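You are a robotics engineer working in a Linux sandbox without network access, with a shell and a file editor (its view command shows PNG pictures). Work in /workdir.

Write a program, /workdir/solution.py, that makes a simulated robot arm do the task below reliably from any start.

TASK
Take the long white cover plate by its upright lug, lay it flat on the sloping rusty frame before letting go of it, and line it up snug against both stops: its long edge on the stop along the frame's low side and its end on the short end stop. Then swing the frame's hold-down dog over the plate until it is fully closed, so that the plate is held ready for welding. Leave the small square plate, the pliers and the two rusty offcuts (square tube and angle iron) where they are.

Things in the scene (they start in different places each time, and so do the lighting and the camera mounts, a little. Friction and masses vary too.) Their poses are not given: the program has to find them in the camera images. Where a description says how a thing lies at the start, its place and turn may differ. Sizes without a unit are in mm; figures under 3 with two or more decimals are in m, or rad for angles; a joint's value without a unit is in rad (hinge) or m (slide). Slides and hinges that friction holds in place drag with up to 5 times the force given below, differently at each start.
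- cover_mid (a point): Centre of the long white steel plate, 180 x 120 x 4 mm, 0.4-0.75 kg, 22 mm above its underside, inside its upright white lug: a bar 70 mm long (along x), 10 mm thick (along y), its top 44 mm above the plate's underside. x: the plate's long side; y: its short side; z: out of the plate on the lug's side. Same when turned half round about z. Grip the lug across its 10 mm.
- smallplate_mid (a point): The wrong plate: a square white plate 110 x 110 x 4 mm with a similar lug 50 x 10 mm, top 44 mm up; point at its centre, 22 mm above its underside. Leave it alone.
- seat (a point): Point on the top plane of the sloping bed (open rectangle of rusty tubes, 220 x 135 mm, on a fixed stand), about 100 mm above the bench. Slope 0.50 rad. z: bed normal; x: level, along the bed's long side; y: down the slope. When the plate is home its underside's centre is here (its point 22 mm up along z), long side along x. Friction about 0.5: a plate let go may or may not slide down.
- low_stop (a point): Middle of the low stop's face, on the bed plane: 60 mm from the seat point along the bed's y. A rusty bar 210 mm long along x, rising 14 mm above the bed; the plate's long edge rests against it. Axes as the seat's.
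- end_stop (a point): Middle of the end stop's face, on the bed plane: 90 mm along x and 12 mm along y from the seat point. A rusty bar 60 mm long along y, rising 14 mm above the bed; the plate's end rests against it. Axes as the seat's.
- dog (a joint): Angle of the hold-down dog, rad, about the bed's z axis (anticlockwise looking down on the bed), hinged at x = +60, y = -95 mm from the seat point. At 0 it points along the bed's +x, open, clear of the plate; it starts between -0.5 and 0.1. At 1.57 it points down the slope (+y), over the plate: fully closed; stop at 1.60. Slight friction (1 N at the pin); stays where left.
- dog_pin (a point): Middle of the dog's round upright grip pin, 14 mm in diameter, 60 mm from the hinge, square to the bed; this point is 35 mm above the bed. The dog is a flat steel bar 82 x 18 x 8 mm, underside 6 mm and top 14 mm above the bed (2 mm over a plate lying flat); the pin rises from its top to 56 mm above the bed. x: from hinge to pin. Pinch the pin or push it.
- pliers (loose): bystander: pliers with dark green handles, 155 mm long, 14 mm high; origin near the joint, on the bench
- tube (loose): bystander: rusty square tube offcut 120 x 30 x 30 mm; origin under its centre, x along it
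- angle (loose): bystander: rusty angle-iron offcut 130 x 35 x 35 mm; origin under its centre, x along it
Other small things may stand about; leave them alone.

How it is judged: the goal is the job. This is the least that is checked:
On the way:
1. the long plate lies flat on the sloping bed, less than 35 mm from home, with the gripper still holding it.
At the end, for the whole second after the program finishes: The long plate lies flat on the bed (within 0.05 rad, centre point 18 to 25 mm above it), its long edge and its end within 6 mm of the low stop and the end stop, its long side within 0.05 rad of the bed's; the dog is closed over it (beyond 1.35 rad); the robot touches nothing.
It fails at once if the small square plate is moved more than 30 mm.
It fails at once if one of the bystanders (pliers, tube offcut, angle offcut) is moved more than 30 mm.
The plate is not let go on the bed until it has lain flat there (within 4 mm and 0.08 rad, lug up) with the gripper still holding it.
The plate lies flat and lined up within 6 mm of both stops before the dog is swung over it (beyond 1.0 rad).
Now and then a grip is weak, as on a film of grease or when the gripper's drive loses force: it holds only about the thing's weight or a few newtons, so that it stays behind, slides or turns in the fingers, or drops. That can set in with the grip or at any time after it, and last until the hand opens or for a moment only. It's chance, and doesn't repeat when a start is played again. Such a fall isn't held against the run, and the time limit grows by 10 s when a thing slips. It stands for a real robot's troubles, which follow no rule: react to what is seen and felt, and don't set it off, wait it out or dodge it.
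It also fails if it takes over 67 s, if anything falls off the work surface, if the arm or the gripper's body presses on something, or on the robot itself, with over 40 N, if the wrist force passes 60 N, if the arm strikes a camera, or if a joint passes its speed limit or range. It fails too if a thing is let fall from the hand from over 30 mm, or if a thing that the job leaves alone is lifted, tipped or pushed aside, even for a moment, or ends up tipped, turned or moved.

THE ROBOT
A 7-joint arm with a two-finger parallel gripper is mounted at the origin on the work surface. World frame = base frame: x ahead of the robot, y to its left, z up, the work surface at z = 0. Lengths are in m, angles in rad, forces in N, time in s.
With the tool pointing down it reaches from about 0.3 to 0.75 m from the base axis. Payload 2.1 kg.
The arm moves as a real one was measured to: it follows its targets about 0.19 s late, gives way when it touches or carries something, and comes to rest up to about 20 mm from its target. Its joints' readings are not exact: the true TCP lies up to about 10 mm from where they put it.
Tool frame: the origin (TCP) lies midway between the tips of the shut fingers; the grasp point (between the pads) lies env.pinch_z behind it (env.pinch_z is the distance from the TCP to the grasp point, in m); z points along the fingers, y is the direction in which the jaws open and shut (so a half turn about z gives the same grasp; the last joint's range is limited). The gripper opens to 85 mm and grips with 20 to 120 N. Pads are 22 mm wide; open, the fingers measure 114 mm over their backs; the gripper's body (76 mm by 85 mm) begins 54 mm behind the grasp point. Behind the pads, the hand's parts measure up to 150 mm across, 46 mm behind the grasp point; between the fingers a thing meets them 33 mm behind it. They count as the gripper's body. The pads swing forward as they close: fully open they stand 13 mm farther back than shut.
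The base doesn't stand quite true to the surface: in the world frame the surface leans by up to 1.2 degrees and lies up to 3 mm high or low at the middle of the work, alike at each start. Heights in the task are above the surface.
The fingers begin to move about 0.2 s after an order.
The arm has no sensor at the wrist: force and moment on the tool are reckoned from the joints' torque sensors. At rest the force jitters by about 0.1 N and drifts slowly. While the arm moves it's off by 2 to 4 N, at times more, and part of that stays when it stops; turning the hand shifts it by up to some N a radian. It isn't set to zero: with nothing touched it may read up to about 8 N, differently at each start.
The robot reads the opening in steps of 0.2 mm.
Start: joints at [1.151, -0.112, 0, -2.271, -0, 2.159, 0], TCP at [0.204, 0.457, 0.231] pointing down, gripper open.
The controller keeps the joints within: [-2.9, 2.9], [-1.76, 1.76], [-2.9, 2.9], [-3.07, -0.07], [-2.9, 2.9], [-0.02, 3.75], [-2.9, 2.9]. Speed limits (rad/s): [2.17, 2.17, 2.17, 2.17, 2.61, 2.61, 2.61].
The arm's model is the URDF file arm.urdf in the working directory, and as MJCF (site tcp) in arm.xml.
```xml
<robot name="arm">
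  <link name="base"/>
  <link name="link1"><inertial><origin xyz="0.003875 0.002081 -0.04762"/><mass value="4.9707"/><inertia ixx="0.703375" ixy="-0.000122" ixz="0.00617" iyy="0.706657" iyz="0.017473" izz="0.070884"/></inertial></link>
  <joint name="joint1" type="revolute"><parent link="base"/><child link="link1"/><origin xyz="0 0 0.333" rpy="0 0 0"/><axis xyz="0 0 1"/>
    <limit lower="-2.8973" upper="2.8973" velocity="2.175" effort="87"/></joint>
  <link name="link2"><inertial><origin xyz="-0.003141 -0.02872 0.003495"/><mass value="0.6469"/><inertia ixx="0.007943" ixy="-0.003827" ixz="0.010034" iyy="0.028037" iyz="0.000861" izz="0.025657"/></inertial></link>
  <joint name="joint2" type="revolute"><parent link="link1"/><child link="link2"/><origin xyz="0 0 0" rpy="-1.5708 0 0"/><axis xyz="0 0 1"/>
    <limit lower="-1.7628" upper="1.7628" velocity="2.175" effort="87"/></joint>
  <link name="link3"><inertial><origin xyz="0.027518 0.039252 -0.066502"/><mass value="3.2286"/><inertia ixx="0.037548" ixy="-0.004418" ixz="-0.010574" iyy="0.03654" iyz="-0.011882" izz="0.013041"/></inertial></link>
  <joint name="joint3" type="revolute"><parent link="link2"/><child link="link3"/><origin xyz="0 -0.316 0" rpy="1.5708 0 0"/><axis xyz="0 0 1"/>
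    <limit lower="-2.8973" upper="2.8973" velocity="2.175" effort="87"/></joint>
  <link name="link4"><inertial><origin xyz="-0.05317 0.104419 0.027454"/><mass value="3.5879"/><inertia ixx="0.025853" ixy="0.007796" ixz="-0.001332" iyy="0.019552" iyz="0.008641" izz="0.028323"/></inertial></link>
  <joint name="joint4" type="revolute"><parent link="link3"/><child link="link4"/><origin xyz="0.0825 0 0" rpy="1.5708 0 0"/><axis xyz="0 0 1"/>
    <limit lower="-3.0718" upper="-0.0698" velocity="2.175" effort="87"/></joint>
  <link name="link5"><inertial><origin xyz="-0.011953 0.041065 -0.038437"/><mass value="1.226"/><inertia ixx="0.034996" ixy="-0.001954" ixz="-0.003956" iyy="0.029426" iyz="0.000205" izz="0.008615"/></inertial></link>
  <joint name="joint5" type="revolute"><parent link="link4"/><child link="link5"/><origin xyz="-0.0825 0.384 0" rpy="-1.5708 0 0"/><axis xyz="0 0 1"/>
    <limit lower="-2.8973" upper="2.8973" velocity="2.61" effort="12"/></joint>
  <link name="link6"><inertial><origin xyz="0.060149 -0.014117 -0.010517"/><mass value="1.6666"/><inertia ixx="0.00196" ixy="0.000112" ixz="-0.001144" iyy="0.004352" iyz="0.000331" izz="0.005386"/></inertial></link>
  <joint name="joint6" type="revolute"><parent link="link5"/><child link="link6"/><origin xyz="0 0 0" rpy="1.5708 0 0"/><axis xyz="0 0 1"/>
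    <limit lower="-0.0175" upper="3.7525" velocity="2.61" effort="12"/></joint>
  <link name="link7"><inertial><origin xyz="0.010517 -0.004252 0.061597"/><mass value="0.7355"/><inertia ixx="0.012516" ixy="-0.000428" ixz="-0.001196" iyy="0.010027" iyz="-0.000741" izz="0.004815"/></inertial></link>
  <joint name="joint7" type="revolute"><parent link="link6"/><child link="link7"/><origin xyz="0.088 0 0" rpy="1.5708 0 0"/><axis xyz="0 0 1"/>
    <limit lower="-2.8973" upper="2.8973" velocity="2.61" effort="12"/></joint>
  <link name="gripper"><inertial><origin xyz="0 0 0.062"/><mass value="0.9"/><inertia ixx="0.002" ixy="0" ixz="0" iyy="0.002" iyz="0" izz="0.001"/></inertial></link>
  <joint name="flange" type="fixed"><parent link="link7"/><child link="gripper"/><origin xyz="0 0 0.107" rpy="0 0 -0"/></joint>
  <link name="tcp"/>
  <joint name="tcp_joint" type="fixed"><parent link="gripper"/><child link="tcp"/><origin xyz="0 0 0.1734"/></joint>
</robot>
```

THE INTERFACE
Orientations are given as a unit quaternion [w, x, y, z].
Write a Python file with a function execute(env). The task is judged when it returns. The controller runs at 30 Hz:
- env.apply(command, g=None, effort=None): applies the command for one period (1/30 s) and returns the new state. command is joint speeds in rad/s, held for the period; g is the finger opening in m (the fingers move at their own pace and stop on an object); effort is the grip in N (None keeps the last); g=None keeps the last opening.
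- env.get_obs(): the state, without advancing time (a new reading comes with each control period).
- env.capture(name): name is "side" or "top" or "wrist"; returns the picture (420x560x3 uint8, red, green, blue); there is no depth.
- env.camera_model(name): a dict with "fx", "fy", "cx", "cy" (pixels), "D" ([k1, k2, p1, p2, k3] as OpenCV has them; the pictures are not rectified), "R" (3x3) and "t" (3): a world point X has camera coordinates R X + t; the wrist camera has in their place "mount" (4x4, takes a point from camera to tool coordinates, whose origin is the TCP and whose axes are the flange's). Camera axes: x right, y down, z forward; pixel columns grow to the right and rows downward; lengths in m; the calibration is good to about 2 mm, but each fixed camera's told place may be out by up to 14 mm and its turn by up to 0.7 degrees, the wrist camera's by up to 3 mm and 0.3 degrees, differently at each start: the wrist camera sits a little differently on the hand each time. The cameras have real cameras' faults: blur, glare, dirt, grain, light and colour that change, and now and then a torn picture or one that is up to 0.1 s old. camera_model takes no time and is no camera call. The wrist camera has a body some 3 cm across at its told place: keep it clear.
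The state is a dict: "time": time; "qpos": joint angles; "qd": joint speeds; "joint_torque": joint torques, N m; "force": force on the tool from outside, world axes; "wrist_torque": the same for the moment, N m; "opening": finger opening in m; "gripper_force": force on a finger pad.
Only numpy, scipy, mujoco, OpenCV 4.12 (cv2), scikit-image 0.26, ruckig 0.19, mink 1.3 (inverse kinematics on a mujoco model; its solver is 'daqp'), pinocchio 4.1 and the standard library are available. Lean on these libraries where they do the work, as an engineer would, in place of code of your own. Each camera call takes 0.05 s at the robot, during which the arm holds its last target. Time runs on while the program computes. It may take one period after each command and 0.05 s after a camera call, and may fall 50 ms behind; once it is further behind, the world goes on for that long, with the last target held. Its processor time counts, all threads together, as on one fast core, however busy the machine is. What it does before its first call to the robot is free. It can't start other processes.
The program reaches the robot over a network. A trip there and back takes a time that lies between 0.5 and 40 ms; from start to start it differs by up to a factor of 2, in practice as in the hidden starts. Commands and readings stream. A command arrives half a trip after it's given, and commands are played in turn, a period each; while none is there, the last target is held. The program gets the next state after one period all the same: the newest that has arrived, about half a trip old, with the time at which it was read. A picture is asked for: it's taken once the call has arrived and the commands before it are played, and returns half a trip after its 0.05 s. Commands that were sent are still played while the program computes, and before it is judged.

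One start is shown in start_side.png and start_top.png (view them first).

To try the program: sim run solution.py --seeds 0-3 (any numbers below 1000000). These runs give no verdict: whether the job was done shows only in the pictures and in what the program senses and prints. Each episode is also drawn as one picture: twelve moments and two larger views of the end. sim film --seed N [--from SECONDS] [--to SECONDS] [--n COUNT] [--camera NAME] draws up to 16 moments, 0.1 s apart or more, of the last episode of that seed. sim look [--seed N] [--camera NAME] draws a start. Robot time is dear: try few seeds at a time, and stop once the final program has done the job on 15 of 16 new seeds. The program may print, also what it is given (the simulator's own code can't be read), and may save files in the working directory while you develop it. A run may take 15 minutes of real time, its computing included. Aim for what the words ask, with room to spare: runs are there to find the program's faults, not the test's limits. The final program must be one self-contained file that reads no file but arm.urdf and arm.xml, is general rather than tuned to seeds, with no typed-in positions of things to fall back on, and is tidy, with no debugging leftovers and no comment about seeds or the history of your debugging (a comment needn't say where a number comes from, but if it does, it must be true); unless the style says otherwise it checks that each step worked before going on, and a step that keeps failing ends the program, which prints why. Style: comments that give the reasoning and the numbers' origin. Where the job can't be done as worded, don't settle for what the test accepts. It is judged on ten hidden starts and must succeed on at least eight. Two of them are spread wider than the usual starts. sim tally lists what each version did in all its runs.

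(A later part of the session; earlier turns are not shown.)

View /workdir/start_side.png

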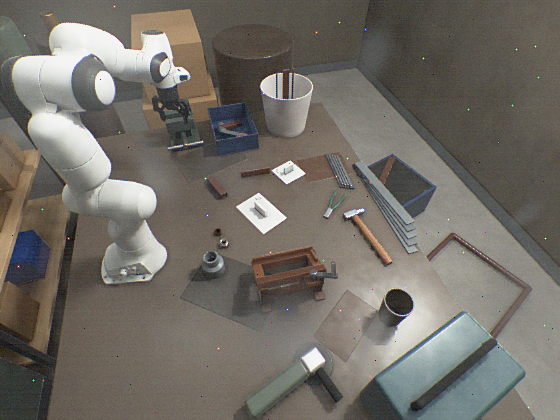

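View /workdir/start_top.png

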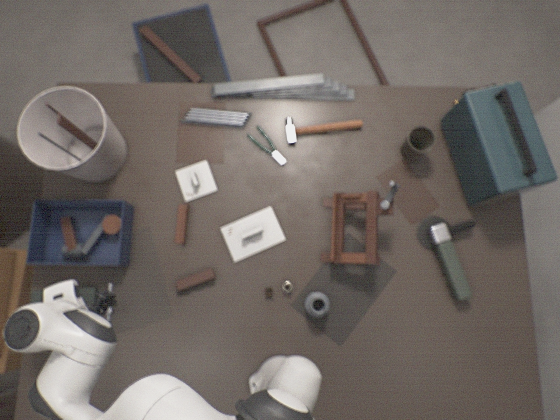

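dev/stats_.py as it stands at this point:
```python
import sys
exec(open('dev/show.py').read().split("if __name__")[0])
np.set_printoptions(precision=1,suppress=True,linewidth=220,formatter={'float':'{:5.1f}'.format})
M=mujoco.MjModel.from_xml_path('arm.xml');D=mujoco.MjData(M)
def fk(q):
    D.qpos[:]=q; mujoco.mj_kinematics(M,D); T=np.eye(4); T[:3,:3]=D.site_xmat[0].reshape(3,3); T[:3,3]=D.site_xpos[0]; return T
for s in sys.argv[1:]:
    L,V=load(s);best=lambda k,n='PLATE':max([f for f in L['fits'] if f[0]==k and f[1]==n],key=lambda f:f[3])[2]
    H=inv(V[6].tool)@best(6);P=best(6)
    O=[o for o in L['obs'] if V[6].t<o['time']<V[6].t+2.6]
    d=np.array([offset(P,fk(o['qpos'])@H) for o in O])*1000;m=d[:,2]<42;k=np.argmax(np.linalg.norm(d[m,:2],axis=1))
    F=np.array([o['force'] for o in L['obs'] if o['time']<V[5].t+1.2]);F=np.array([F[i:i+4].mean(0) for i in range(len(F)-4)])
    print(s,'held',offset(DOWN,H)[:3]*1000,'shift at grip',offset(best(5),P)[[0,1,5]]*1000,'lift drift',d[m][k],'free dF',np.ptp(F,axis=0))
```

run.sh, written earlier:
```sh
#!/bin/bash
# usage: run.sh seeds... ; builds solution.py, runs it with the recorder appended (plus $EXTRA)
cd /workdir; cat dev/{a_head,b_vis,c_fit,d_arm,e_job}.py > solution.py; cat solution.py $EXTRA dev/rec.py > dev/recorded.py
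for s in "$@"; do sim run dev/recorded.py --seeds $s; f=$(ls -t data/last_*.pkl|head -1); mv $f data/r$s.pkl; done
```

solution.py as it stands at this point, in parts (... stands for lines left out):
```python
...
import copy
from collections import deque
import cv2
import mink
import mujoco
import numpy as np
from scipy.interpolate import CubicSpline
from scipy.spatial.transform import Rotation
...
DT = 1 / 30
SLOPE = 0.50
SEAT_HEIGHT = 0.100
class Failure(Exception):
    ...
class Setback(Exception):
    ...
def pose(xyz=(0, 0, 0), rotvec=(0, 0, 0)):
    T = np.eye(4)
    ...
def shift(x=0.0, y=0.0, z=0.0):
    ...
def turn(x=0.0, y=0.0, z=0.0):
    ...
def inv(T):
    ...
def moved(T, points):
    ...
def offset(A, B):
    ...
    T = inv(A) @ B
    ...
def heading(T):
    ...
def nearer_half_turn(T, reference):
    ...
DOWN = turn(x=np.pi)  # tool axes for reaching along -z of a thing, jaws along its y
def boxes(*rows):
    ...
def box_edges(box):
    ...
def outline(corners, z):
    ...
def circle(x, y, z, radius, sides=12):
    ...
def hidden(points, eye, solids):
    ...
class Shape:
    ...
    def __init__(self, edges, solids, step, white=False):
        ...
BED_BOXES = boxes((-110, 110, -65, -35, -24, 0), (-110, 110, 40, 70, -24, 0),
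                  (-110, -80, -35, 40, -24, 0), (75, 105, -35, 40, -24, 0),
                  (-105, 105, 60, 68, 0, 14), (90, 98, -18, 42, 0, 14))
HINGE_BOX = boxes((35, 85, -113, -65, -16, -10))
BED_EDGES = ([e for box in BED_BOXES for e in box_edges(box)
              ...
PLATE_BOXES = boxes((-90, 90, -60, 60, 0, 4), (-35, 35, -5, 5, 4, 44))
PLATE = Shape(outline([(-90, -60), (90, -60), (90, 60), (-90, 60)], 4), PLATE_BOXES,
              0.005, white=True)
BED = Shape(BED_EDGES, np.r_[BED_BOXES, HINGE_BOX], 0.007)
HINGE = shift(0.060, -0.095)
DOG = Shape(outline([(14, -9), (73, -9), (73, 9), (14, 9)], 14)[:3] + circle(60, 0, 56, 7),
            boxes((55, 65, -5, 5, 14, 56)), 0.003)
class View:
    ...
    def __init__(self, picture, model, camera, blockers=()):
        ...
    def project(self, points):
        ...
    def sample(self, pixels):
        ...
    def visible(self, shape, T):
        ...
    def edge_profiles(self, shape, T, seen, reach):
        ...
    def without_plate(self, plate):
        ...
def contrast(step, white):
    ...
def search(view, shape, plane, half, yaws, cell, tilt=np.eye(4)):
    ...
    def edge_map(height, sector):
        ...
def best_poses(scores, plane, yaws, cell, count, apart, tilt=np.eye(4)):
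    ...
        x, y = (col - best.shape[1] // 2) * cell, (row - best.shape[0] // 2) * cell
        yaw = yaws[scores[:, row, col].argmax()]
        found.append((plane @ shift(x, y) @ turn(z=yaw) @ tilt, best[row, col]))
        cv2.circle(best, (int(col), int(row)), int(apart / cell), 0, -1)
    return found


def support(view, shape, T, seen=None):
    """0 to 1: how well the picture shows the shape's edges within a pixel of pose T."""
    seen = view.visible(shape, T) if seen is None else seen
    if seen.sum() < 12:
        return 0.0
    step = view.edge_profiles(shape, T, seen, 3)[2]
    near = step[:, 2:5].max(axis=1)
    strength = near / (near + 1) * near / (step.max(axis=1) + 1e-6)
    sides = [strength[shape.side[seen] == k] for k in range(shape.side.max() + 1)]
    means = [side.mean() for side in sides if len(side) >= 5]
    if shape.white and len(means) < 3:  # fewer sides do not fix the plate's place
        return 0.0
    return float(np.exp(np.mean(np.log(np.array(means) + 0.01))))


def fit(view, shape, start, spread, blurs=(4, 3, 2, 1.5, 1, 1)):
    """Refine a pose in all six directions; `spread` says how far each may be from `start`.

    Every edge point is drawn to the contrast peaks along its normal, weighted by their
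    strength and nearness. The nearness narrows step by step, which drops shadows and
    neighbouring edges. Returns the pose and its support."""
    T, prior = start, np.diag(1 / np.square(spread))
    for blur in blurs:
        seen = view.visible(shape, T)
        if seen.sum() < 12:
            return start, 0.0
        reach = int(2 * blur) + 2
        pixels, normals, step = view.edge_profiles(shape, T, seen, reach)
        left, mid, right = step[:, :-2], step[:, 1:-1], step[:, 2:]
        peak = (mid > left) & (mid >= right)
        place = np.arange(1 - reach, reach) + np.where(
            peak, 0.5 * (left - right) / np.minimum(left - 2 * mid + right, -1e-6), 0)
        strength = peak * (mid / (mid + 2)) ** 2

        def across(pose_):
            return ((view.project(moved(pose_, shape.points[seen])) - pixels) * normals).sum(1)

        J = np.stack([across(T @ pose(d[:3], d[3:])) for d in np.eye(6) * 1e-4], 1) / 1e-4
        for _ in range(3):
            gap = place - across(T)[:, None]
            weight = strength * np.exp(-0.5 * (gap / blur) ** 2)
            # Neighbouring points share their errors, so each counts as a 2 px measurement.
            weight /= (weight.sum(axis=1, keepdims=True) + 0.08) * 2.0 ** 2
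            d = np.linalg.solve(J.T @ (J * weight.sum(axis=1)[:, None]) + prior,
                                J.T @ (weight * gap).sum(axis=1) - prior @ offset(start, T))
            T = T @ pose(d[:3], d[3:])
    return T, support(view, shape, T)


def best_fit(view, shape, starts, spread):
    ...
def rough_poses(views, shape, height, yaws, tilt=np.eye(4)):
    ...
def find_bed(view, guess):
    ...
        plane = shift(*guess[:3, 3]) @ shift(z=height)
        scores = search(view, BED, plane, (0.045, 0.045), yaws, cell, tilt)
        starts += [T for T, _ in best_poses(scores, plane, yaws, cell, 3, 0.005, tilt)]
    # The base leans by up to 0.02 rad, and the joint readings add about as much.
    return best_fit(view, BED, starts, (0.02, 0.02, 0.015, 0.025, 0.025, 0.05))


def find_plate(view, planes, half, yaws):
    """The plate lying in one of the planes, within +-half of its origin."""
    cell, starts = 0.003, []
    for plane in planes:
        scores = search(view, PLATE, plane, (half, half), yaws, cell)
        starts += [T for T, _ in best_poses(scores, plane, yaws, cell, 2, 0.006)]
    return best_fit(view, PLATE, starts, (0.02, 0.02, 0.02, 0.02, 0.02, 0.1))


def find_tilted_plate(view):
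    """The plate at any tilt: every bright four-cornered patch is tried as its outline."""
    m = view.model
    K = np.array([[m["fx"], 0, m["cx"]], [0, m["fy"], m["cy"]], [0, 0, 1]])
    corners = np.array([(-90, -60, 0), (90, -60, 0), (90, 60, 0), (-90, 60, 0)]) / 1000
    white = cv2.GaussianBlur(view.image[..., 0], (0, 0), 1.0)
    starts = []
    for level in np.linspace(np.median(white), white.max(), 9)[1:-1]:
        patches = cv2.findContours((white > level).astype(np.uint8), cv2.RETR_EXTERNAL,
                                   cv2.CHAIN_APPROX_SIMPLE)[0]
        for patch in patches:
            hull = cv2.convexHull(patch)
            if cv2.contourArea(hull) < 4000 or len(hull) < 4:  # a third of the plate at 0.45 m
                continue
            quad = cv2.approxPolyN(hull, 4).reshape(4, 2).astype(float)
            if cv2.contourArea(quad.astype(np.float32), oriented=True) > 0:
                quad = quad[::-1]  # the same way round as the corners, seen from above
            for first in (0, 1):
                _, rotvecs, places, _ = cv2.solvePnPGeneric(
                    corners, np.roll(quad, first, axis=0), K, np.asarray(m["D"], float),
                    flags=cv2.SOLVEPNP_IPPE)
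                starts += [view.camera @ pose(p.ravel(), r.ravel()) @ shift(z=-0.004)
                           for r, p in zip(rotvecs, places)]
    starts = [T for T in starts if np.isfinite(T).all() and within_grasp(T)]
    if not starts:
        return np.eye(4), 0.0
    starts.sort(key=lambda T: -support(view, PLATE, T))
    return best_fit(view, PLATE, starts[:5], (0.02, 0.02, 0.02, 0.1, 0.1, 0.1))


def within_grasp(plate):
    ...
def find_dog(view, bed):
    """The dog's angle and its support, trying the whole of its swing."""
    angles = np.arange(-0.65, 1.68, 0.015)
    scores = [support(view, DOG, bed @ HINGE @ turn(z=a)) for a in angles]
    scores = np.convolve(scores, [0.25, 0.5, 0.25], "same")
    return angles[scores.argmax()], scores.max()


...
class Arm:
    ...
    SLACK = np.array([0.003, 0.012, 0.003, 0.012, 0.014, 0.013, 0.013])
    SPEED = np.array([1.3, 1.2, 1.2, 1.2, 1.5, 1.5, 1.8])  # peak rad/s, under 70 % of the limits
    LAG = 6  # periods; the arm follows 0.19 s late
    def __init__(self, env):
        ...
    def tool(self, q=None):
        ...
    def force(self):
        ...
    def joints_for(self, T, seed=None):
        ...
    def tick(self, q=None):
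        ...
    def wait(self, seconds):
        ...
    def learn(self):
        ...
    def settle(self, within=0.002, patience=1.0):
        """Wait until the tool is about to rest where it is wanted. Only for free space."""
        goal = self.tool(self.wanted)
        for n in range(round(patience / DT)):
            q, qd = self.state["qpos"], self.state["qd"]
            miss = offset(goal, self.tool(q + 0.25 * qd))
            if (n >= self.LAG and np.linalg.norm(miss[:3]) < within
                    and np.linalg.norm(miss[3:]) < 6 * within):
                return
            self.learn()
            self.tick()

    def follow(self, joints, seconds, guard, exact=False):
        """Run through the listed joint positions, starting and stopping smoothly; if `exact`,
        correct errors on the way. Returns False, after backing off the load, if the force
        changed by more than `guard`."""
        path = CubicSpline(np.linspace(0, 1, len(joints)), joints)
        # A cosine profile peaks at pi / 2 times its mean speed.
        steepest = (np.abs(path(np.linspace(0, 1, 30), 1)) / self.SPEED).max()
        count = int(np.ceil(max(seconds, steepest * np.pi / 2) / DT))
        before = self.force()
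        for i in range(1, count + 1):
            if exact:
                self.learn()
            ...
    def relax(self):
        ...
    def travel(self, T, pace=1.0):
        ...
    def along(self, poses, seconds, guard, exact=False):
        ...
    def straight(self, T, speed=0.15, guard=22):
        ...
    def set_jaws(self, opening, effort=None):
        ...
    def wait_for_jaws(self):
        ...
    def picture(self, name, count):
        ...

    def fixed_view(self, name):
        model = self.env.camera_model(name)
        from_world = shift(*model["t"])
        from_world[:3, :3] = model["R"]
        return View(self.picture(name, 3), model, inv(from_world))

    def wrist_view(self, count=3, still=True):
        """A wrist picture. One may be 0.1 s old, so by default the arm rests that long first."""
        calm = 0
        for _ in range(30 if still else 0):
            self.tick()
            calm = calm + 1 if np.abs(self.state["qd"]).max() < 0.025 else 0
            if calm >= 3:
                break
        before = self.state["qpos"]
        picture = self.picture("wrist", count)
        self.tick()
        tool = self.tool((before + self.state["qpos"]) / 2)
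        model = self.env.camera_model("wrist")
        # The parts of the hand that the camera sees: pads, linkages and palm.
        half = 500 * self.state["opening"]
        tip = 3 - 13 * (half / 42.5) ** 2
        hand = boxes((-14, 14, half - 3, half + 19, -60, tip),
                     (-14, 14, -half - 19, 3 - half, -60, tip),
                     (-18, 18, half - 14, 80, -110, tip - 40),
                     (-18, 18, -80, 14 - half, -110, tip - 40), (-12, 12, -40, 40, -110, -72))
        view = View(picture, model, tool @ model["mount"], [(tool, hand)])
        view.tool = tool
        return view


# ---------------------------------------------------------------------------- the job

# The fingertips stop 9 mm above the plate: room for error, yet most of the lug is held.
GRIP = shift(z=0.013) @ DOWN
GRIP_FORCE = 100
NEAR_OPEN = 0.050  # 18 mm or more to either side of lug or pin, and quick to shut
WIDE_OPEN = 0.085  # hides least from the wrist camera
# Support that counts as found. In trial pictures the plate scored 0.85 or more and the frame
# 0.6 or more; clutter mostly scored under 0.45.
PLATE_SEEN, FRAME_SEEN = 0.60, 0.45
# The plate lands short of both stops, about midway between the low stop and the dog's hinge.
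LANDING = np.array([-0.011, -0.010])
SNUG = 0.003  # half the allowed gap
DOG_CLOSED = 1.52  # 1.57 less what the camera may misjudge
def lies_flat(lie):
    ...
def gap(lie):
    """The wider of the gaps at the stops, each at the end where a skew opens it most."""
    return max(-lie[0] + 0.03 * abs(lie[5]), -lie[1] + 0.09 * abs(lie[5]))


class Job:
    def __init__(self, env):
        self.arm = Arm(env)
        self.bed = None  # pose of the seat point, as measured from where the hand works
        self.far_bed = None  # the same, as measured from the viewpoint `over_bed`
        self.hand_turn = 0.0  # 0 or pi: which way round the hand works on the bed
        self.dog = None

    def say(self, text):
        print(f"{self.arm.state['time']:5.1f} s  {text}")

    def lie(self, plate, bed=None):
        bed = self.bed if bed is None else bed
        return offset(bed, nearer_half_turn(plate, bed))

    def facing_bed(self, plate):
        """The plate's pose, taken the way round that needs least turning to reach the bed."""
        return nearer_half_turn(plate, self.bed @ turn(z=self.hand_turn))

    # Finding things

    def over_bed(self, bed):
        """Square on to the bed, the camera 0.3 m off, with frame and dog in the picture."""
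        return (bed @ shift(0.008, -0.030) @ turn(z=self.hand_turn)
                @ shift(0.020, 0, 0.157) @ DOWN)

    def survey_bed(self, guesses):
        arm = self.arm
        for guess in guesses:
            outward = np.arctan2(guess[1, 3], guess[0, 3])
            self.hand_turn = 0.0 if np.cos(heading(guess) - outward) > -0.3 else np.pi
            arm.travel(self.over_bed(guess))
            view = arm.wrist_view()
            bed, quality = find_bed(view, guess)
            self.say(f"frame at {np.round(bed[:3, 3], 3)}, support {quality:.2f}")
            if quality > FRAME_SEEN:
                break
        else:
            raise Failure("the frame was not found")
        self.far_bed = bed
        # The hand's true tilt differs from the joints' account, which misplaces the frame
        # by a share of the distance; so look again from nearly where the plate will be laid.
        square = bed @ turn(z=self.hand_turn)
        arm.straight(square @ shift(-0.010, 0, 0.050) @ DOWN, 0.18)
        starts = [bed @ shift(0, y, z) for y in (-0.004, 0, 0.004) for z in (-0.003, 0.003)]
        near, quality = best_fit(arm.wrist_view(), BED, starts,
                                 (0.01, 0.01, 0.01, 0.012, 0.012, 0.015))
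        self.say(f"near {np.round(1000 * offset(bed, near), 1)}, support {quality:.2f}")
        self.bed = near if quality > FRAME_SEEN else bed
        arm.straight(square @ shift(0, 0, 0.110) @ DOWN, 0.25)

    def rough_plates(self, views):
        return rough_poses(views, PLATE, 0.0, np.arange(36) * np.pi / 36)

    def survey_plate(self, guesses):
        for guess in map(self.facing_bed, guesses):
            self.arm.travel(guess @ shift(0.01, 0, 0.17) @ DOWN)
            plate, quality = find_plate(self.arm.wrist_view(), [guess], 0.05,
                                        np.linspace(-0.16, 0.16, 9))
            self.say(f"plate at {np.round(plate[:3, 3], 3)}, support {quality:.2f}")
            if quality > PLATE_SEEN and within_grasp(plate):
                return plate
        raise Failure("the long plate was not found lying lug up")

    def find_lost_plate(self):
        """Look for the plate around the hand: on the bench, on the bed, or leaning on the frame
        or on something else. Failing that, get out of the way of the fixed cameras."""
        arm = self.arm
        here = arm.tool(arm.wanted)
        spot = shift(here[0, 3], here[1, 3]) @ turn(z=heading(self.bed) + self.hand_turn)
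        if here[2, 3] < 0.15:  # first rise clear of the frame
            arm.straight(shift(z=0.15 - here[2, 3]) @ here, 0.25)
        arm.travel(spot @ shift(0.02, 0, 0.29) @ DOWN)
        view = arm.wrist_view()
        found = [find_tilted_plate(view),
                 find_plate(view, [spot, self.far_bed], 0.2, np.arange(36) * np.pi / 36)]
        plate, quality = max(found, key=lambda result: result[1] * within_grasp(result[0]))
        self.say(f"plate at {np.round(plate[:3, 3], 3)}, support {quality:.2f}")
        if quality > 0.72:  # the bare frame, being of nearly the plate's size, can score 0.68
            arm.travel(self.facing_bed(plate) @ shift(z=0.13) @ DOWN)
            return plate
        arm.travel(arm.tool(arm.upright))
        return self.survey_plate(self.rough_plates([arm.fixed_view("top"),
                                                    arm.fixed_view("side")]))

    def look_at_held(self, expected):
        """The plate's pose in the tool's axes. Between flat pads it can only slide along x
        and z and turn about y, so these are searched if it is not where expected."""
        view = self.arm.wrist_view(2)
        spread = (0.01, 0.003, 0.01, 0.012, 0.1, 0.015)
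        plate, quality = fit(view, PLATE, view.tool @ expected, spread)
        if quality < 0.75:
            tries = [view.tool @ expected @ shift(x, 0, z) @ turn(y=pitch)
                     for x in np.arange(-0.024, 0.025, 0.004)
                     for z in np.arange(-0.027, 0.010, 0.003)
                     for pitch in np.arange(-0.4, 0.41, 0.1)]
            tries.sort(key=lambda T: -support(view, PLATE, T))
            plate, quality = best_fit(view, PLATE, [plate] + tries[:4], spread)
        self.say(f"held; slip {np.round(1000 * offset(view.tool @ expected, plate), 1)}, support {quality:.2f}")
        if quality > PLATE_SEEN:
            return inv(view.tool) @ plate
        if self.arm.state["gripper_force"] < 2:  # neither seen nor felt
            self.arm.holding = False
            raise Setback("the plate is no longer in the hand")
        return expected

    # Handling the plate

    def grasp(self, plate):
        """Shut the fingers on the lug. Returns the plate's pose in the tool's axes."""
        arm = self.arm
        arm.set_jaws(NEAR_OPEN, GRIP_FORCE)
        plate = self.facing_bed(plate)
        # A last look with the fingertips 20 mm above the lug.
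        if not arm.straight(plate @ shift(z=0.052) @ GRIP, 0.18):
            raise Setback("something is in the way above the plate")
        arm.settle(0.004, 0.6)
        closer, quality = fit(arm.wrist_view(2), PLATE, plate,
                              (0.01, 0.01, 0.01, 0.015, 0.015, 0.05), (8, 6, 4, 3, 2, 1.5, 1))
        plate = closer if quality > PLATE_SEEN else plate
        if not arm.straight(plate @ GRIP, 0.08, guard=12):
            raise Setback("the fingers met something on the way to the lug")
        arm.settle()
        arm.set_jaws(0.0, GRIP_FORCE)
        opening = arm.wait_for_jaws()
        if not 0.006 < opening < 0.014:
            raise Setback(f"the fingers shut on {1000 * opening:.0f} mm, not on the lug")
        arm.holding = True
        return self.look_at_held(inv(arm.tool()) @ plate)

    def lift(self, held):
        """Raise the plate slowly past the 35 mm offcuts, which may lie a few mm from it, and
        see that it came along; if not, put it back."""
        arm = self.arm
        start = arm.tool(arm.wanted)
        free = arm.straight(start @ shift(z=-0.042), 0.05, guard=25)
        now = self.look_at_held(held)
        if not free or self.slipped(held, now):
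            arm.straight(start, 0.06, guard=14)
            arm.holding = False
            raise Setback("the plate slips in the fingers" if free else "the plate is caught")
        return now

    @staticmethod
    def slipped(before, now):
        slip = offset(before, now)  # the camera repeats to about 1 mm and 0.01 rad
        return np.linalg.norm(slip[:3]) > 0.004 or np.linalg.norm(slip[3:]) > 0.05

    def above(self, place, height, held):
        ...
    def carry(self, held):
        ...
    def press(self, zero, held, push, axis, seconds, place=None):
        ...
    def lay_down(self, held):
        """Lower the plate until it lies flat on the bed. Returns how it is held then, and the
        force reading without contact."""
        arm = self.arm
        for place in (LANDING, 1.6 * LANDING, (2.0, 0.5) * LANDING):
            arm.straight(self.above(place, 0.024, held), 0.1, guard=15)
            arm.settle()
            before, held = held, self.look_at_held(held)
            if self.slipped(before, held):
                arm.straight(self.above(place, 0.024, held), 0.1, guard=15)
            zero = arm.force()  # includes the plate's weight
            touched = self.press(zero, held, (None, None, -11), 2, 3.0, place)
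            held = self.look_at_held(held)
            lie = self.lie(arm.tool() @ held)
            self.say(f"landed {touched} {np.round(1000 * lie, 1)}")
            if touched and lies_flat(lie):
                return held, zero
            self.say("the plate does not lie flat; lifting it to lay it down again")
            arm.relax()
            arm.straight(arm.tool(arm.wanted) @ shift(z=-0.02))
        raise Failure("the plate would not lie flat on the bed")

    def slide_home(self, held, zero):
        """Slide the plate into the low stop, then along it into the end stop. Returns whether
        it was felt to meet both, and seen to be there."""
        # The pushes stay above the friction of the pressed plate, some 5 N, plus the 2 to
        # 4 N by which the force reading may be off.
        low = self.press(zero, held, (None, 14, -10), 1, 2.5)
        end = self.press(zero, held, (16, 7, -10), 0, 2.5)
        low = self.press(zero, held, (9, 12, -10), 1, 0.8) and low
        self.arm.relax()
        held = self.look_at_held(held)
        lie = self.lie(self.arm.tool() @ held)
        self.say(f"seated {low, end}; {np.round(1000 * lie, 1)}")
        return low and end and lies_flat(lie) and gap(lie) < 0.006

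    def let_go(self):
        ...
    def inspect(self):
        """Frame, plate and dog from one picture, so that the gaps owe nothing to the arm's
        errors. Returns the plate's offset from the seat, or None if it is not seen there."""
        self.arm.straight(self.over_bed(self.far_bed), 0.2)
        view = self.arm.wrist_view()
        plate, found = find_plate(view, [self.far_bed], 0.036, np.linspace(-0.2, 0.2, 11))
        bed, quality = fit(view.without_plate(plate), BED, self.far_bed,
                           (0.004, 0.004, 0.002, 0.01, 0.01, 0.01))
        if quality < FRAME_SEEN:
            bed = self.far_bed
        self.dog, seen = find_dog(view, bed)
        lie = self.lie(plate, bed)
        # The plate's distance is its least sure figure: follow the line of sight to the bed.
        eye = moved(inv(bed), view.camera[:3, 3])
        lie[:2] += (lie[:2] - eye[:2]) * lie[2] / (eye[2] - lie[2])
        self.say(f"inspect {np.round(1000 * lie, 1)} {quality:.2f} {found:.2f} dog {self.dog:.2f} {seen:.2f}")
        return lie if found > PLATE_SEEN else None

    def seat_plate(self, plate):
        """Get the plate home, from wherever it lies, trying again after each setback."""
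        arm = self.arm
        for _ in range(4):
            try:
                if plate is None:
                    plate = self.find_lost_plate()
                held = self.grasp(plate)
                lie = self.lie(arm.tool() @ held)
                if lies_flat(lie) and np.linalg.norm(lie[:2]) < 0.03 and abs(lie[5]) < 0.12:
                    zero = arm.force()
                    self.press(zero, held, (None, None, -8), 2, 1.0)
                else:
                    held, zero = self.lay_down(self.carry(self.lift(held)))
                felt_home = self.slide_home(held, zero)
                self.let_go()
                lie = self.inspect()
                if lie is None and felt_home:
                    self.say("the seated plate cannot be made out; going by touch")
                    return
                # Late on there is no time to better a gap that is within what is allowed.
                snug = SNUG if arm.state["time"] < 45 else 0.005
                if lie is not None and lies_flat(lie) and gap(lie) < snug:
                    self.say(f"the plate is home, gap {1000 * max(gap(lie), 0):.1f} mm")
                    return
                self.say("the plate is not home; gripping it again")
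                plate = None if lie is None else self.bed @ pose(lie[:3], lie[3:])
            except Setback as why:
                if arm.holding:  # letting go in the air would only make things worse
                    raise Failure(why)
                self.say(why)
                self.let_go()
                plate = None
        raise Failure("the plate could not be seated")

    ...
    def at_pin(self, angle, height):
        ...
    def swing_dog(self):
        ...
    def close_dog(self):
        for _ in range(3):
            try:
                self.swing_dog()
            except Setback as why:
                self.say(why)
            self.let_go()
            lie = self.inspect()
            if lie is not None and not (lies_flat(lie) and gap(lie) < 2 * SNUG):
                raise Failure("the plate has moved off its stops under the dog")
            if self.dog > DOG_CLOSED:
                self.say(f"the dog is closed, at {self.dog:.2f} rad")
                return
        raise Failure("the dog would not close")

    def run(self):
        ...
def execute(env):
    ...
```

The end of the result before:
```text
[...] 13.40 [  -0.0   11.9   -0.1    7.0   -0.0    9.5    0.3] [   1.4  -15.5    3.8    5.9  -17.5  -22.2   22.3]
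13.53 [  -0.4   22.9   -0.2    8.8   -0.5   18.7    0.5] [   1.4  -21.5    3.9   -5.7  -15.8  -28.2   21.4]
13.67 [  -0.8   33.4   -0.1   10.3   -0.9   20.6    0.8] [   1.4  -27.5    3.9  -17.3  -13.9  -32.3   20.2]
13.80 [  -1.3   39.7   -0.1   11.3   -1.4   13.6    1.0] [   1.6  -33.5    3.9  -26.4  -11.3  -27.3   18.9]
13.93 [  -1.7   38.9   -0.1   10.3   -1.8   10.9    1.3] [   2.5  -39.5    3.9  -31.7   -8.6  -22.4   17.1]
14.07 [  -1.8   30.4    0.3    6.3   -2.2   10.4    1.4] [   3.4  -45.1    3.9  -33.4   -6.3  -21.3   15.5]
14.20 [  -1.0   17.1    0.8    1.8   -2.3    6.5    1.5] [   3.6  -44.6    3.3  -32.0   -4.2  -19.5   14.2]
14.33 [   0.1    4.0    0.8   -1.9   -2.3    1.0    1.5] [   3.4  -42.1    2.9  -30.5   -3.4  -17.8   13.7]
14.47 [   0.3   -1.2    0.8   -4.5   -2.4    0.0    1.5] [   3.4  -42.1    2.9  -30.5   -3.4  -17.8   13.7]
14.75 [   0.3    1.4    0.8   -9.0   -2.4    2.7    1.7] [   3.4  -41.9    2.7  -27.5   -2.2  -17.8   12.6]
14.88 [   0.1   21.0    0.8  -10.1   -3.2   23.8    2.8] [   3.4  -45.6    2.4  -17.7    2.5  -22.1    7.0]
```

```bash
cd /workdir; python - <<'E'
exec(open('dev/ed.py').read())
edit('dev/d_arm.py',[
('''    LAG = 6 ''','''    # Stiffness fitted to logged moves: per joint (N m/rad), and at the tool (N/m, N m/rad).
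    JOINT_STIFFNESS = np.diag([66.0, 49, 100, 49, 96, 47, 28])
    TOOL_STIFFNESS = np.diag([420.0] * 3 + [28.0] * 3)
    LAG = 6 '''),
('''< 6 * within):
                return
            self.learn()
            self.tick()
''','''< 6 * within):
                break
            self.learn()
            self.tick()
        self.slack = np.zeros(7)  # joints left on the verge of slipping would creep on

    def brace(self, weight):
        """Lean into a coming load, so that the joints do not give way one after another and
        swing the tool sideways."""
        J = np.zeros((6, 7))
        self.tool()
        mujoco.mj_comPos(self.model, self.data)
        mujoco.mj_jacSite(self.model, self.data, J[:3], J[3:], self.model.site("tcp").id)
        stiffness = self.JOINT_STIFFNESS + J.T @ self.TOOL_STIFFNESS @ J
        self.bias = self.bias + np.linalg.solve(stiffness, J[2] * weight)
        self.wait(0.1)
'''),
('''            if (n >= self.LAG and''','''            if (n >= self.LAG and np.abs(qd).max() < 0.05 and'''),
('''and np.linalg.norm(miss[:3]) < within
                    and np.linalg.norm(miss[3:]) < 6 * within):''','''and np.linalg.norm(miss[:3]) < within
                    and np.linalg.norm(miss[3:]) < 6 * within):'''),
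("def wrist_view(self, count=3, still=True):","def wrist_view(self, count=3):"),
("so by default the arm rests","so the arm rests"),("range(30 if still else 0)","range(30)"),
('''        view = View(picture, model, tool @ model["mount"], [(tool, hand)])
        view.tool = tool
        return view
''','''        return View(picture, model, tool @ model["mount"], [(tool, hand)])
'''),
])
edit('dev/e_job.py',[
('''        free = arm.straight(start''','''        arm.brace(PLATE_WEIGHT)
        free = arm.straight(start'''),
("GRIP_FORCE = 100\n","GRIP_FORCE = 100\nPLATE_WEIGHT = 5.6  # the middle of 0.4 to 0.75 kg\n"),
('''        view = self.arm.wrist_view(2)
        spread''','''        view, tool = self.arm.wrist_view(2), self.arm.tool()
        spread'''),
("view.tool","tool"),
('''        self.say(f"held; slip {np.round(1000 * offset(tool @ expected, plate), 1)}, support {quality:.2f}")
''',''),
('''        self.say(f"near {np.round(1000 * offset(bed, near), 1)}, support {quality:.2f}")
''',''),
('''            self.say(f"landed {touched} {np.round(1000 * lie, 1)}")
            if touched and lies_flat(lie):
''','''            if touched and lies_flat(lie):
                self.say(f"laid flat, {1000 * np.linalg.norm(lie[:2]):.0f} mm from home, "
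                         f"tilt {np.linalg.norm(lie[3:5]):.3f} rad")
'''),
('''        self.say(f"seated {low, end}; {np.round(1000 * lie, 1)}")
''',''),
('''        self.say(f"inspect {np.round(1000 * lie, 1)} {quality:.2f} {found:.2f} dog {self.dog:.2f} {seen:.2f}")
''',''),
("self.dog, seen = find_dog(view, bed)","self.dog = find_dog(view, bed)"),
('''        low = self.press(zero, held, (9, 12, -10), 1, 0.8) and low
''','''        # Sliding along may have eased it off the low stop, so press into the corner.
        low = self.press(zero, held, (9, 12, -10), 1, 0.8) or low
'''),
('''                self.say(f"the dog is closed, at {self.dog:.2f} rad")
''','''                self.say(f"the dog is closed, at {self.dog:.2f} rad" + (
                    "" if lie is None else f"; the plate's gap is {1000 * gap(lie):.1f} mm"))
'''),
("1000 * max(gap(lie), 0)","1000 * gap(lie)"),
("return max(-lie[0]","return max(0.0, -lie[0]"),
('''    def slipped(before, now):
        slip = offset(before, now)  # the camera repeats to about 1 mm and 0.01 rad
''','''    def slipped(before, now):
        slip = offset(before, now)  # the camera repeats to about 1 mm and 0.01 rad
'''),
('''                self.say("the plate is not home; gripping it again")
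''','''                self.say("the plate is not home; gripping it again")
'''),
])
edit('dev/c_fit.py',[("The dog's angle and its support, trying the whole of its swing.","The dog's angle, trying the whole of its swing."),
('''    scores = np.convolve(scores, [0.25, 0.5, 0.25], "same")
    return angles[scores.argmax()], scores.max()''','''    return angles[np.convolve(scores, [0.25, 0.5, 0.25], "same").argmax()]'''),
(("def find_plate(","def find_tilted"),open('dev/c_fit.py').read().split("def find_tilted")[0].split("def find_plate(")[1].join(["def find_plate(",""])),
("def support(view, shape, T, seen=None):","def support(view, shape, T):"),("view.visible(shape, T) if seen is None else seen","view.visible(shape, T)"),
])
E
dev/run.sh 15 16 17; python dev/stats_.py 15 16 17; cat solution.py | sed -n '/the job$/,$p'
```

```text
seed 15: ran (39.59 s, 3.04 s of it while the program computed)
  peaks (forces smoothed over 0.04 s; joint_speed as a share of its limit): {'wrist_N': 16.03, 'joint_speed': 0.58}
  printed:
      4.3 s  frame at [ 0.458 -0.29   0.108], support 0.77
      8.5 s  plate at [0.426 0.079 0.002], support 0.95
     21.1 s  laid flat, 15 mm from home, tilt 0.009 rad
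     27.8 s  the plate is home, gap 0.5 mm
     38.2 s  the dog is closed, at 1.60 rad; the plate's gap is 0.4 mm
seed 15 drawn, picture: /workdir/pics/film_38_15.png
1 run
seed 16: ran (38.33 s, 2.08 s of it while the program computed)
  peaks (forces smoothed over 0.04 s; joint_speed as a share of its limit): {'wrist_N': 15.53, 'joint_speed': 0.58}
  printed:
      4.2 s  frame at [ 0.396 -0.274  0.107], support 0.78
      8.6 s  plate at [ 0.474  0.18  -0.   ], support 0.94
     19.6 s  laid flat, 14 mm from home, tilt 0.006 rad
     26.7 s  the plate is home, gap 0.7 mm
     36.9 s  the dog is closed, at 1.62 rad; the plate's gap is 0.6 mm
seed 16 drawn, picture: /workdir/pics/film_39_16.png
1 run
seed 17: ran (38.28 s, 2.12 s of it while the program computed)
  peaks (forces smoothed over 0.04 s; joint_speed as a share of its limit): {'wrist_N': 16.26, 'joint_speed': 0.59}
  printed:
      4.0 s  frame at [ 0.451 -0.2    0.104], support 0.74
      8.3 s  plate at [0.485 0.136 0.002], support 0.95
     20.2 s  laid flat, 14 mm from home, tilt 0.003 rad
     26.6 s  the plate is home, gap 0.9 mm
     36.9 s  the dog is closed, at 1.62 rad; the plate's gap is 0.9 mm
seed 17 drawn, picture: /workdir/pics/film_40_17.png
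1 run
15 held [ -1.2  -2.7 -12.8] shift at grip [ -3.9  -4.7   0.4] lift drift [  3.3   1.9  37.3   3.6  -1.9  -1.3] free dF [  6.0   7.8   5.0]
16 held [ -4.5  -1.1 -17.3] shift at grip [ -1.0  -0.6  -2.6] lift drift [-10.2  -1.1   7.4  -2.5  24.4  -0.1] free dF [  4.8   5.7   5.0]
17 held [ -8.5  -0.7 -19.2] shift at grip [ -0.2  -0.5  -4.6] lift drift [-11.5  -0.7   9.6  -1.7  26.0  -0.3] free dF [  6.7   7.9   6.2]
# ---------------------------------------------------------------------------- the job

# The fingertips stop 9 mm above the plate: room for error, yet most of the lug is held.
GRIP = shift(z=0.013) @ DOWN
GRIP_FORCE = 100
PLATE_WEIGHT = 5.6  # the middle of 0.4 to 0.75 kg
NEAR_OPEN = 0.050  # 18 mm or more to either side of lug or pin, and quick to shut
WIDE_OPEN = 0.085  # hides least from the wrist camera
# Support that counts as found. In trial pictures the plate scored 0.85 or more and the frame
# 0.6 or more; clutter mostly scored under 0.45.
PLATE_SEEN, FRAME_SEEN = 0.60, 0.45
# The plate lands short of both stops, about midway between the low stop and the dog's hinge.
LANDING = np.array([-0.011, -0.010])
SNUG = 0.003  # half the allowed gap
DOG_CLOSED = 1.52  # 1.57 less what the camera may misjudge


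def lies_flat(lie):
    """`lie` is the plate's offset from the seat. A plate riding on a stop is 0.08 rad or
    more askew, or 14 mm high; glare makes a flat one look larger, so up to 5 mm high."""
    return abs(lie[2]) < 0.009 and np.linalg.norm(lie[3:5]) < 0.06


def gap(lie):
    """The wider of the gaps at the stops, each at the end where a skew opens it most."""
    return max(0.0, -lie[0] + 0.03 * abs(lie[5]), -lie[1] + 0.09 * abs(lie[5]))


class Job:
    def __init__(self, env):
        self.arm = Arm(env)
        self.bed = None  # pose of the seat point, as measured from where the hand works
        self.far_bed = None  # the same, as measured from the viewpoint `over_bed`
        self.hand_turn = 0.0  # 0 or pi: which way round the hand works on the bed
        self.dog = None

    def say(self, text):
        print(f"{self.arm.state['time']:5.1f} s  {text}")

    def lie(self, plate, bed=None):
        bed = self.bed if bed is None else bed
        return offset(bed, nearer_half_turn(plate, bed))

    def facing_bed(self, plate):
        """The plate's pose, taken the way round that needs least turning to reach the bed."""
        return nearer_half_turn(plate, self.bed @ turn(z=self.hand_turn))

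    # Finding things

    def over_bed(self, bed):
        """Square on to the bed, the camera 0.3 m off, with frame and dog in the picture."""
        return (bed @ shift(0.008, -0.030) @ turn(z=self.hand_turn)
                @ shift(0.020, 0, 0.157) @ DOWN)

    def survey_bed(self, guesses):
        arm = self.arm
        for guess in guesses:
            outward = np.arctan2(guess[1, 3], guess[0, 3])
            self.hand_turn = 0.0 if np.cos(heading(guess) - outward) > -0.3 else np.pi
            arm.travel(self.over_bed(guess))
            view = arm.wrist_view()
            bed, quality = find_bed(view, guess)
            self.say(f"frame at {np.round(bed[:3, 3], 3)}, support {quality:.2f}")
            if quality > FRAME_SEEN:
                break
        else:
            raise Failure("the frame was not found")
        self.far_bed = bed
        # The hand's true tilt differs from the joints' account, which misplaces the frame
        # by a share of the distance; so look again from nearly where the plate will be laid.
        square = bed @ turn(z=self.hand_turn)
        arm.straight(square @ shift(-0.010, 0, 0.050) @ DOWN, 0.18)
        starts = [bed @ shift(0, y, z) for y in (-0.004, 0, 0.004) for z in (-0.003, 0.003)]
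        near, quality = best_fit(arm.wrist_view(), BED, starts,
                                 (0.01, 0.01, 0.01, 0.012, 0.012, 0.015))
        self.bed = near if quality > FRAME_SEEN else bed
        arm.straight(square @ shift(0, 0, 0.110) @ DOWN, 0.25)

    def rough_plates(self, views):
        return rough_poses(views, PLATE, 0.0, np.arange(36) * np.pi / 36)

    def survey_plate(self, guesses):
        for guess in map(self.facing_bed, guesses):
            self.arm.travel(guess @ shift(0.01, 0, 0.17) @ DOWN)
            plate, quality = find_plate(self.arm.wrist_view(), [guess], 0.05,
                                        np.linspace(-0.16, 0.16, 9))
            self.say(f"plate at {np.round(plate[:3, 3], 3)}, support {quality:.2f}")
            if quality > PLATE_SEEN and within_grasp(plate):
                return plate
        raise Failure("the long plate was not found lying lug up")

    def find_lost_plate(self):
        """Look for the plate around the hand: on the bench, on the bed, or leaning on the frame
        or on something else. Failing that, get out of the way of the fixed cameras."""
        arm = self.arm
        here = arm.tool(arm.wanted)
        spot = shift(here[0, 3], here[1, 3]) @ turn(z=heading(self.bed) + self.hand_turn)
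        if here[2, 3] < 0.15:  # first rise clear of the frame
            arm.straight(shift(z=0.15 - here[2, 3]) @ here, 0.25)
        arm.travel(spot @ shift(0.02, 0, 0.29) @ DOWN)
        view = arm.wrist_view()
        found = [find_tilted_plate(view),
                 find_plate(view, [spot, self.far_bed], 0.2, np.arange(36) * np.pi / 36)]
        plate, quality = max(found, key=lambda result: result[1] * within_grasp(result[0]))
        self.say(f"plate at {np.round(plate[:3, 3], 3)}, support {quality:.2f}")
        if quality > 0.72:  # the bare frame, being of nearly the plate's size, can score 0.68
            arm.travel(self.facing_bed(plate) @ shift(z=0.13) @ DOWN)
            return plate
        arm.travel(arm.tool(arm.upright))
        return self.survey_plate(self.rough_plates([arm.fixed_view("top"),
                                                    arm.fixed_view("side")]))

    def look_at_held(self, expected):
        """The plate's pose in the tool's axes. Between flat pads it can only slide along x
        and z and turn about y, so these are searched if it is not where expected."""
        view, tool = self.arm.wrist_view(2), self.arm.tool()
        spread = (0.01, 0.003, 0.01, 0.012, 0.1, 0.015)
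        plate, quality = fit(view, PLATE, tool @ expected, spread)
        if quality < 0.75:
            tries = [tool @ expected @ shift(x, 0, z) @ turn(y=pitch)
                     for x in np.arange(-0.024, 0.025, 0.004)
                     for z in np.arange(-0.027, 0.010, 0.003)
                     for pitch in np.arange(-0.4, 0.41, 0.1)]
            tries.sort(key=lambda T: -support(view, PLATE, T))
            plate, quality = best_fit(view, PLATE, [plate] + tries[:4], spread)
        if quality > PLATE_SEEN:
            return inv(tool) @ plate
        if self.arm.state["gripper_force"] < 2:  # neither seen nor felt
            self.arm.holding = False
            raise Setback("the plate is no longer in the hand")
        return expected

    # Handling the plate

    def grasp(self, plate):
        """Shut the fingers on the lug. Returns the plate's pose in the tool's axes."""
        arm = self.arm
        arm.set_jaws(NEAR_OPEN, GRIP_FORCE)
        plate = self.facing_bed(plate)
        # A last look with the fingertips 20 mm above the lug.
        if not arm.straight(plate @ shift(z=0.052) @ GRIP, 0.18):
            raise Setback("something is in the way above the plate")
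        arm.settle(0.004, 0.6)
        closer, quality = fit(arm.wrist_view(2), PLATE, plate,
                              (0.01, 0.01, 0.01, 0.015, 0.015, 0.05), (8, 6, 4, 3, 2, 1.5, 1))
        plate = closer if quality > PLATE_SEEN else plate
        if not arm.straight(plate @ GRIP, 0.08, guard=12):
            raise Setback("the fingers met something on the way to the lug")
        arm.settle()
        arm.set_jaws(0.0, GRIP_FORCE)
        opening = arm.wait_for_jaws()
        if not 0.006 < opening < 0.014:
            raise Setback(f"the fingers shut on {1000 * opening:.0f} mm, not on the lug")
        arm.holding = True
        return self.look_at_held(inv(arm.tool()) @ plate)

    def lift(self, held):
        """Raise the plate slowly past the 35 mm offcuts, which may lie a few mm from it, and
        see that it came along; if not, put it back."""
        arm = self.arm
        start = arm.tool(arm.wanted)
        arm.brace(PLATE_WEIGHT)
        free = arm.straight(start @ shift(z=-0.042), 0.05, guard=25)
        now = self.look_at_held(held)
        if not free or self.slipped(held, now):
            arm.straight(start, 0.06, guard=14)
            arm.holding = False
            raise Setback("the plate slips in the fingers" if free else "the plate is caught")
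        return now

    @staticmethod
    def slipped(before, now):
        slip = offset(before, now)  # the camera repeats to about 1 mm and 0.01 rad
        return np.linalg.norm(slip[:3]) > 0.004 or np.linalg.norm(slip[3:]) > 0.05

    def above(self, place, height, held):
        """The tool pose that holds the plate square over a place on the bed."""
        return self.bed @ shift(*place, height) @ turn(z=self.hand_turn) @ inv(held)

    def carry(self, held):
        arm = self.arm
        here = arm.tool(arm.wanted)
        # At the height of the bed's upper edge the plate clears all that stands about.
        rise = max(self.bed[2, 3] + 0.03 - (here @ held)[2, 3], 0.04)
        arm.straight(shift(z=rise) @ here, 0.2, guard=30)
        arm.travel(self.above(LANDING, 0.065, held), pace=0.8)
        return self.look_at_held(held)

    def press(self, zero, held, push, axis, seconds, place=None):
        """Move along the bed's axes so as to push with the given forces, keeping the plate
        square to the bed; an axis without a force stays put, or goes to `place`. Ends when the
        force on `axis` is nearly reached and the hand has stopped (True), or when the hand
        has gone too far or too long (False)."""
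        arm, axes = self.arm, self.bed[:3, :3]
        active = np.array([f is not None for f in push])
        push = np.array([f or 0.0 for f in push])
        T, trail = arm.tool(arm.wanted), deque(maxlen=6)
        goal = self.lie(arm.tool() @ held)[:3] if place is None else np.r_[place, 0]
        for _ in range(round(seconds / DT)):
            felt = (zero - arm.force()) @ axes
            lie = self.lie(arm.tool() @ held)
            # The arm yields about 2 mm per N; 3 mm/s per N stays stable with its lag.
            speed = np.where(active, 0.003 * (push - felt), 2.5 * (goal - lie[:3]))
            speed = np.clip(speed, -0.03, 0.03)
            # A sideways push of 12 N tips the soft wrist by 0.03 rad, which would lift one
            # edge of the plate; so the target is turned back against the tilt.
            spin = -2.5 * np.clip(lie[3:], -0.06, 0.06)
            T[:3, 3] += axes @ speed * DT
            T[:3, :3] = Rotation.from_rotvec(axes @ spin * DT).as_matrix() @ T[:3, :3]
            arm.tick(arm.joints_for(T, arm.wanted))
            trail.append(lie[axis])
            if felt[axis] / push[axis] > 0.8 and len(trail) == 6 and np.ptp(trail) < 7e-4:
                return True
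            if axis < 2 and lie[axis] > 0.012:  # past the stop: the lug slides in the fingers
                return False
        return False

    def lay_down(self, held):
        """Lower the plate until it lies flat on the bed. Returns how it is held then, and the
        force reading without contact."""
        arm = self.arm
        for place in (LANDING, 1.6 * LANDING, (2.0, 0.5) * LANDING):
            arm.straight(self.above(place, 0.024, held), 0.1, guard=15)
            arm.settle()
            before, held = held, self.look_at_held(held)
            if self.slipped(before, held):
                arm.straight(self.above(place, 0.024, held), 0.1, guard=15)
            zero = arm.force()  # includes the plate's weight
            touched = self.press(zero, held, (None, None, -11), 2, 3.0, place)
            held = self.look_at_held(held)
            lie = self.lie(arm.tool() @ held)
            if touched and lies_flat(lie):
                self.say(f"laid flat, {1000 * np.linalg.norm(lie[:2]):.0f} mm from home, "
                         f"tilt {np.linalg.norm(lie[3:5]):.3f} rad")
                return held, zero
            self.say("the plate does not lie flat; lifting it to lay it down again")
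            arm.relax()
            arm.straight(arm.tool(arm.wanted) @ shift(z=-0.02))
        raise Failure("the plate would not lie flat on the bed")

    def slide_home(self, held, zero):
        """Slide the plate into the low stop, then along it into the end stop. Returns whether
        it was felt to meet both, and seen to be there."""
        # The pushes stay above the friction of the pressed plate, some 5 N, plus the 2 to
        # 4 N by which the force reading may be off.
        low = self.press(zero, held, (None, 14, -10), 1, 2.5)
        end = self.press(zero, held, (16, 7, -10), 0, 2.5)
        # Sliding along may have eased it off the low stop, so press into the corner.
        low = self.press(zero, held, (9, 12, -10), 1, 0.8) or low
        self.arm.relax()
        held = self.look_at_held(held)
        lie = self.lie(self.arm.tool() @ held)
        return low and end and lies_flat(lie) and gap(lie) < 0.006

    def let_go(self):
        arm = self.arm
        arm.holding = False
        arm.relax()
        arm.set_jaws(NEAR_OPEN)
        arm.wait_for_jaws()
        arm.straight(arm.tool(arm.wanted) @ shift(z=-0.045), 0.12, guard=30)
        arm.set_jaws(WIDE_OPEN)

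    def inspect(self):
        """Frame, plate and dog from one picture, so that the gaps owe nothing to the arm's
        errors. Returns the plate's offset from the seat, or None if it is not seen there."""
        self.arm.straight(self.over_bed(self.far_bed), 0.2)
        view = self.arm.wrist_view()
        plate, found = find_plate(view, [self.far_bed], 0.036, np.linspace(-0.2, 0.2, 11))
        bed, quality = fit(view.without_plate(plate), BED, self.far_bed,
                           (0.004, 0.004, 0.002, 0.01, 0.01, 0.01))
        if quality < FRAME_SEEN:
            bed = self.far_bed
        self.dog = find_dog(view, bed)
        lie = self.lie(plate, bed)
        # The plate's distance is its least sure figure: follow the line of sight to the bed.
        eye = moved(inv(bed), view.camera[:3, 3])
        lie[:2] += (lie[:2] - eye[:2]) * lie[2] / (eye[2] - lie[2])
        return lie if found > PLATE_SEEN else None

    def seat_plate(self, plate):
        """Get the plate home, from wherever it lies, trying again after each setback."""
        arm = self.arm
        for _ in range(4):
            try:
                if plate is None:
                    plate = self.find_lost_plate()
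                held = self.grasp(plate)
                lie = self.lie(arm.tool() @ held)
                if lies_flat(lie) and np.linalg.norm(lie[:2]) < 0.03 and abs(lie[5]) < 0.12:
                    zero = arm.force()
                    self.press(zero, held, (None, None, -8), 2, 1.0)
                else:
                    held, zero = self.lay_down(self.carry(self.lift(held)))
                felt_home = self.slide_home(held, zero)
                self.let_go()
                lie = self.inspect()
                if lie is None and felt_home:
                    self.say("the seated plate cannot be made out; going by touch")
                    return
                # Late on there is no time to better a gap that is within what is allowed.
                snug = SNUG if arm.state["time"] < 45 else 0.005
                if lie is not None and lies_flat(lie) and gap(lie) < snug:
                    self.say(f"the plate is home, gap {1000 * gap(lie):.1f} mm")
                    return
                self.say("the plate is not home; gripping it again")
                plate = None if lie is None else self.bed @ pose(lie[:3], lie[3:])
            except Setback as why:
                if arm.holding:  # letting go in the air would only make things worse
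                    raise Failure(why)
                self.say(why)
                self.let_go()
                plate = None
        raise Failure("the plate could not be seated")

    # The dog

    def at_pin(self, angle, height):
        return (self.bed @ HINGE @ turn(z=angle) @ shift(0.060, 0, height)
                @ turn(z=self.hand_turn) @ DOWN)

    def swing_dog(self):
        """Pinch the pin with the jaws along its path and lead it round, turning with it."""
        arm = self.arm
        low = 0.026  # fingertips 12 mm above the dog's bar
        arm.set_jaws(NEAR_OPEN, 30)
        arm.straight(self.at_pin(self.dog, 0.075), 0.2)
        arm.settle(0.005, 0.5)
        if not arm.straight(self.at_pin(self.dog, low), 0.08, guard=12):
            raise Setback("the fingers met something on the way to the pin")
        arm.settle(0.003, 0.6)
        arm.set_jaws(0.0, 30)
        opening = arm.wait_for_jaws()
        if not 0.010 < opening < 0.018:
            raise Setback(f"the fingers shut on {1000 * opening:.0f} mm, not on the pin")
        # Aim 6 mm past the hinge's stop at 1.60, since the arm trails under the drag.
        angles = np.linspace(self.dog, 1.70, 13)[1:]
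        arm.along([self.at_pin(a, low) for a in angles], 0.6 + angles[-1] - self.dog, guard=22)
        arm.wait(0.3)

    def close_dog(self):
        for _ in range(3):
            try:
                self.swing_dog()
            except Setback as why:
                self.say(why)
            self.let_go()
            lie = self.inspect()
            if lie is not None and not (lies_flat(lie) and gap(lie) < 2 * SNUG):
                raise Failure("the plate has moved off its stops under the dog")
            if self.dog > DOG_CLOSED:
                self.say(f"the dog is closed, at {self.dog:.2f} rad" + (
                    "" if lie is None else f"; the plate's gap is {1000 * gap(lie):.1f} mm"))
                return
        raise Failure("the dog would not close")

    def run(self):
        arm = self.arm
        arm.set_jaws(WIDE_OPEN)
        views = [arm.fixed_view("top"), arm.fixed_view("side")]
        plates = self.rough_plates(views)
        self.survey_bed(rough_poses(views, BED, SEAT_HEIGHT, np.arange(60) * np.pi / 30,
                                    turn(x=-SLOPE)))
        self.seat_plate(self.survey_plate(plates))
        self.close_dog()


def execute(env):
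    job = Job(env)
    try:
        job.run()
    except (Failure, Setback) as why:
        job.say(f"giving up: {why}")
```

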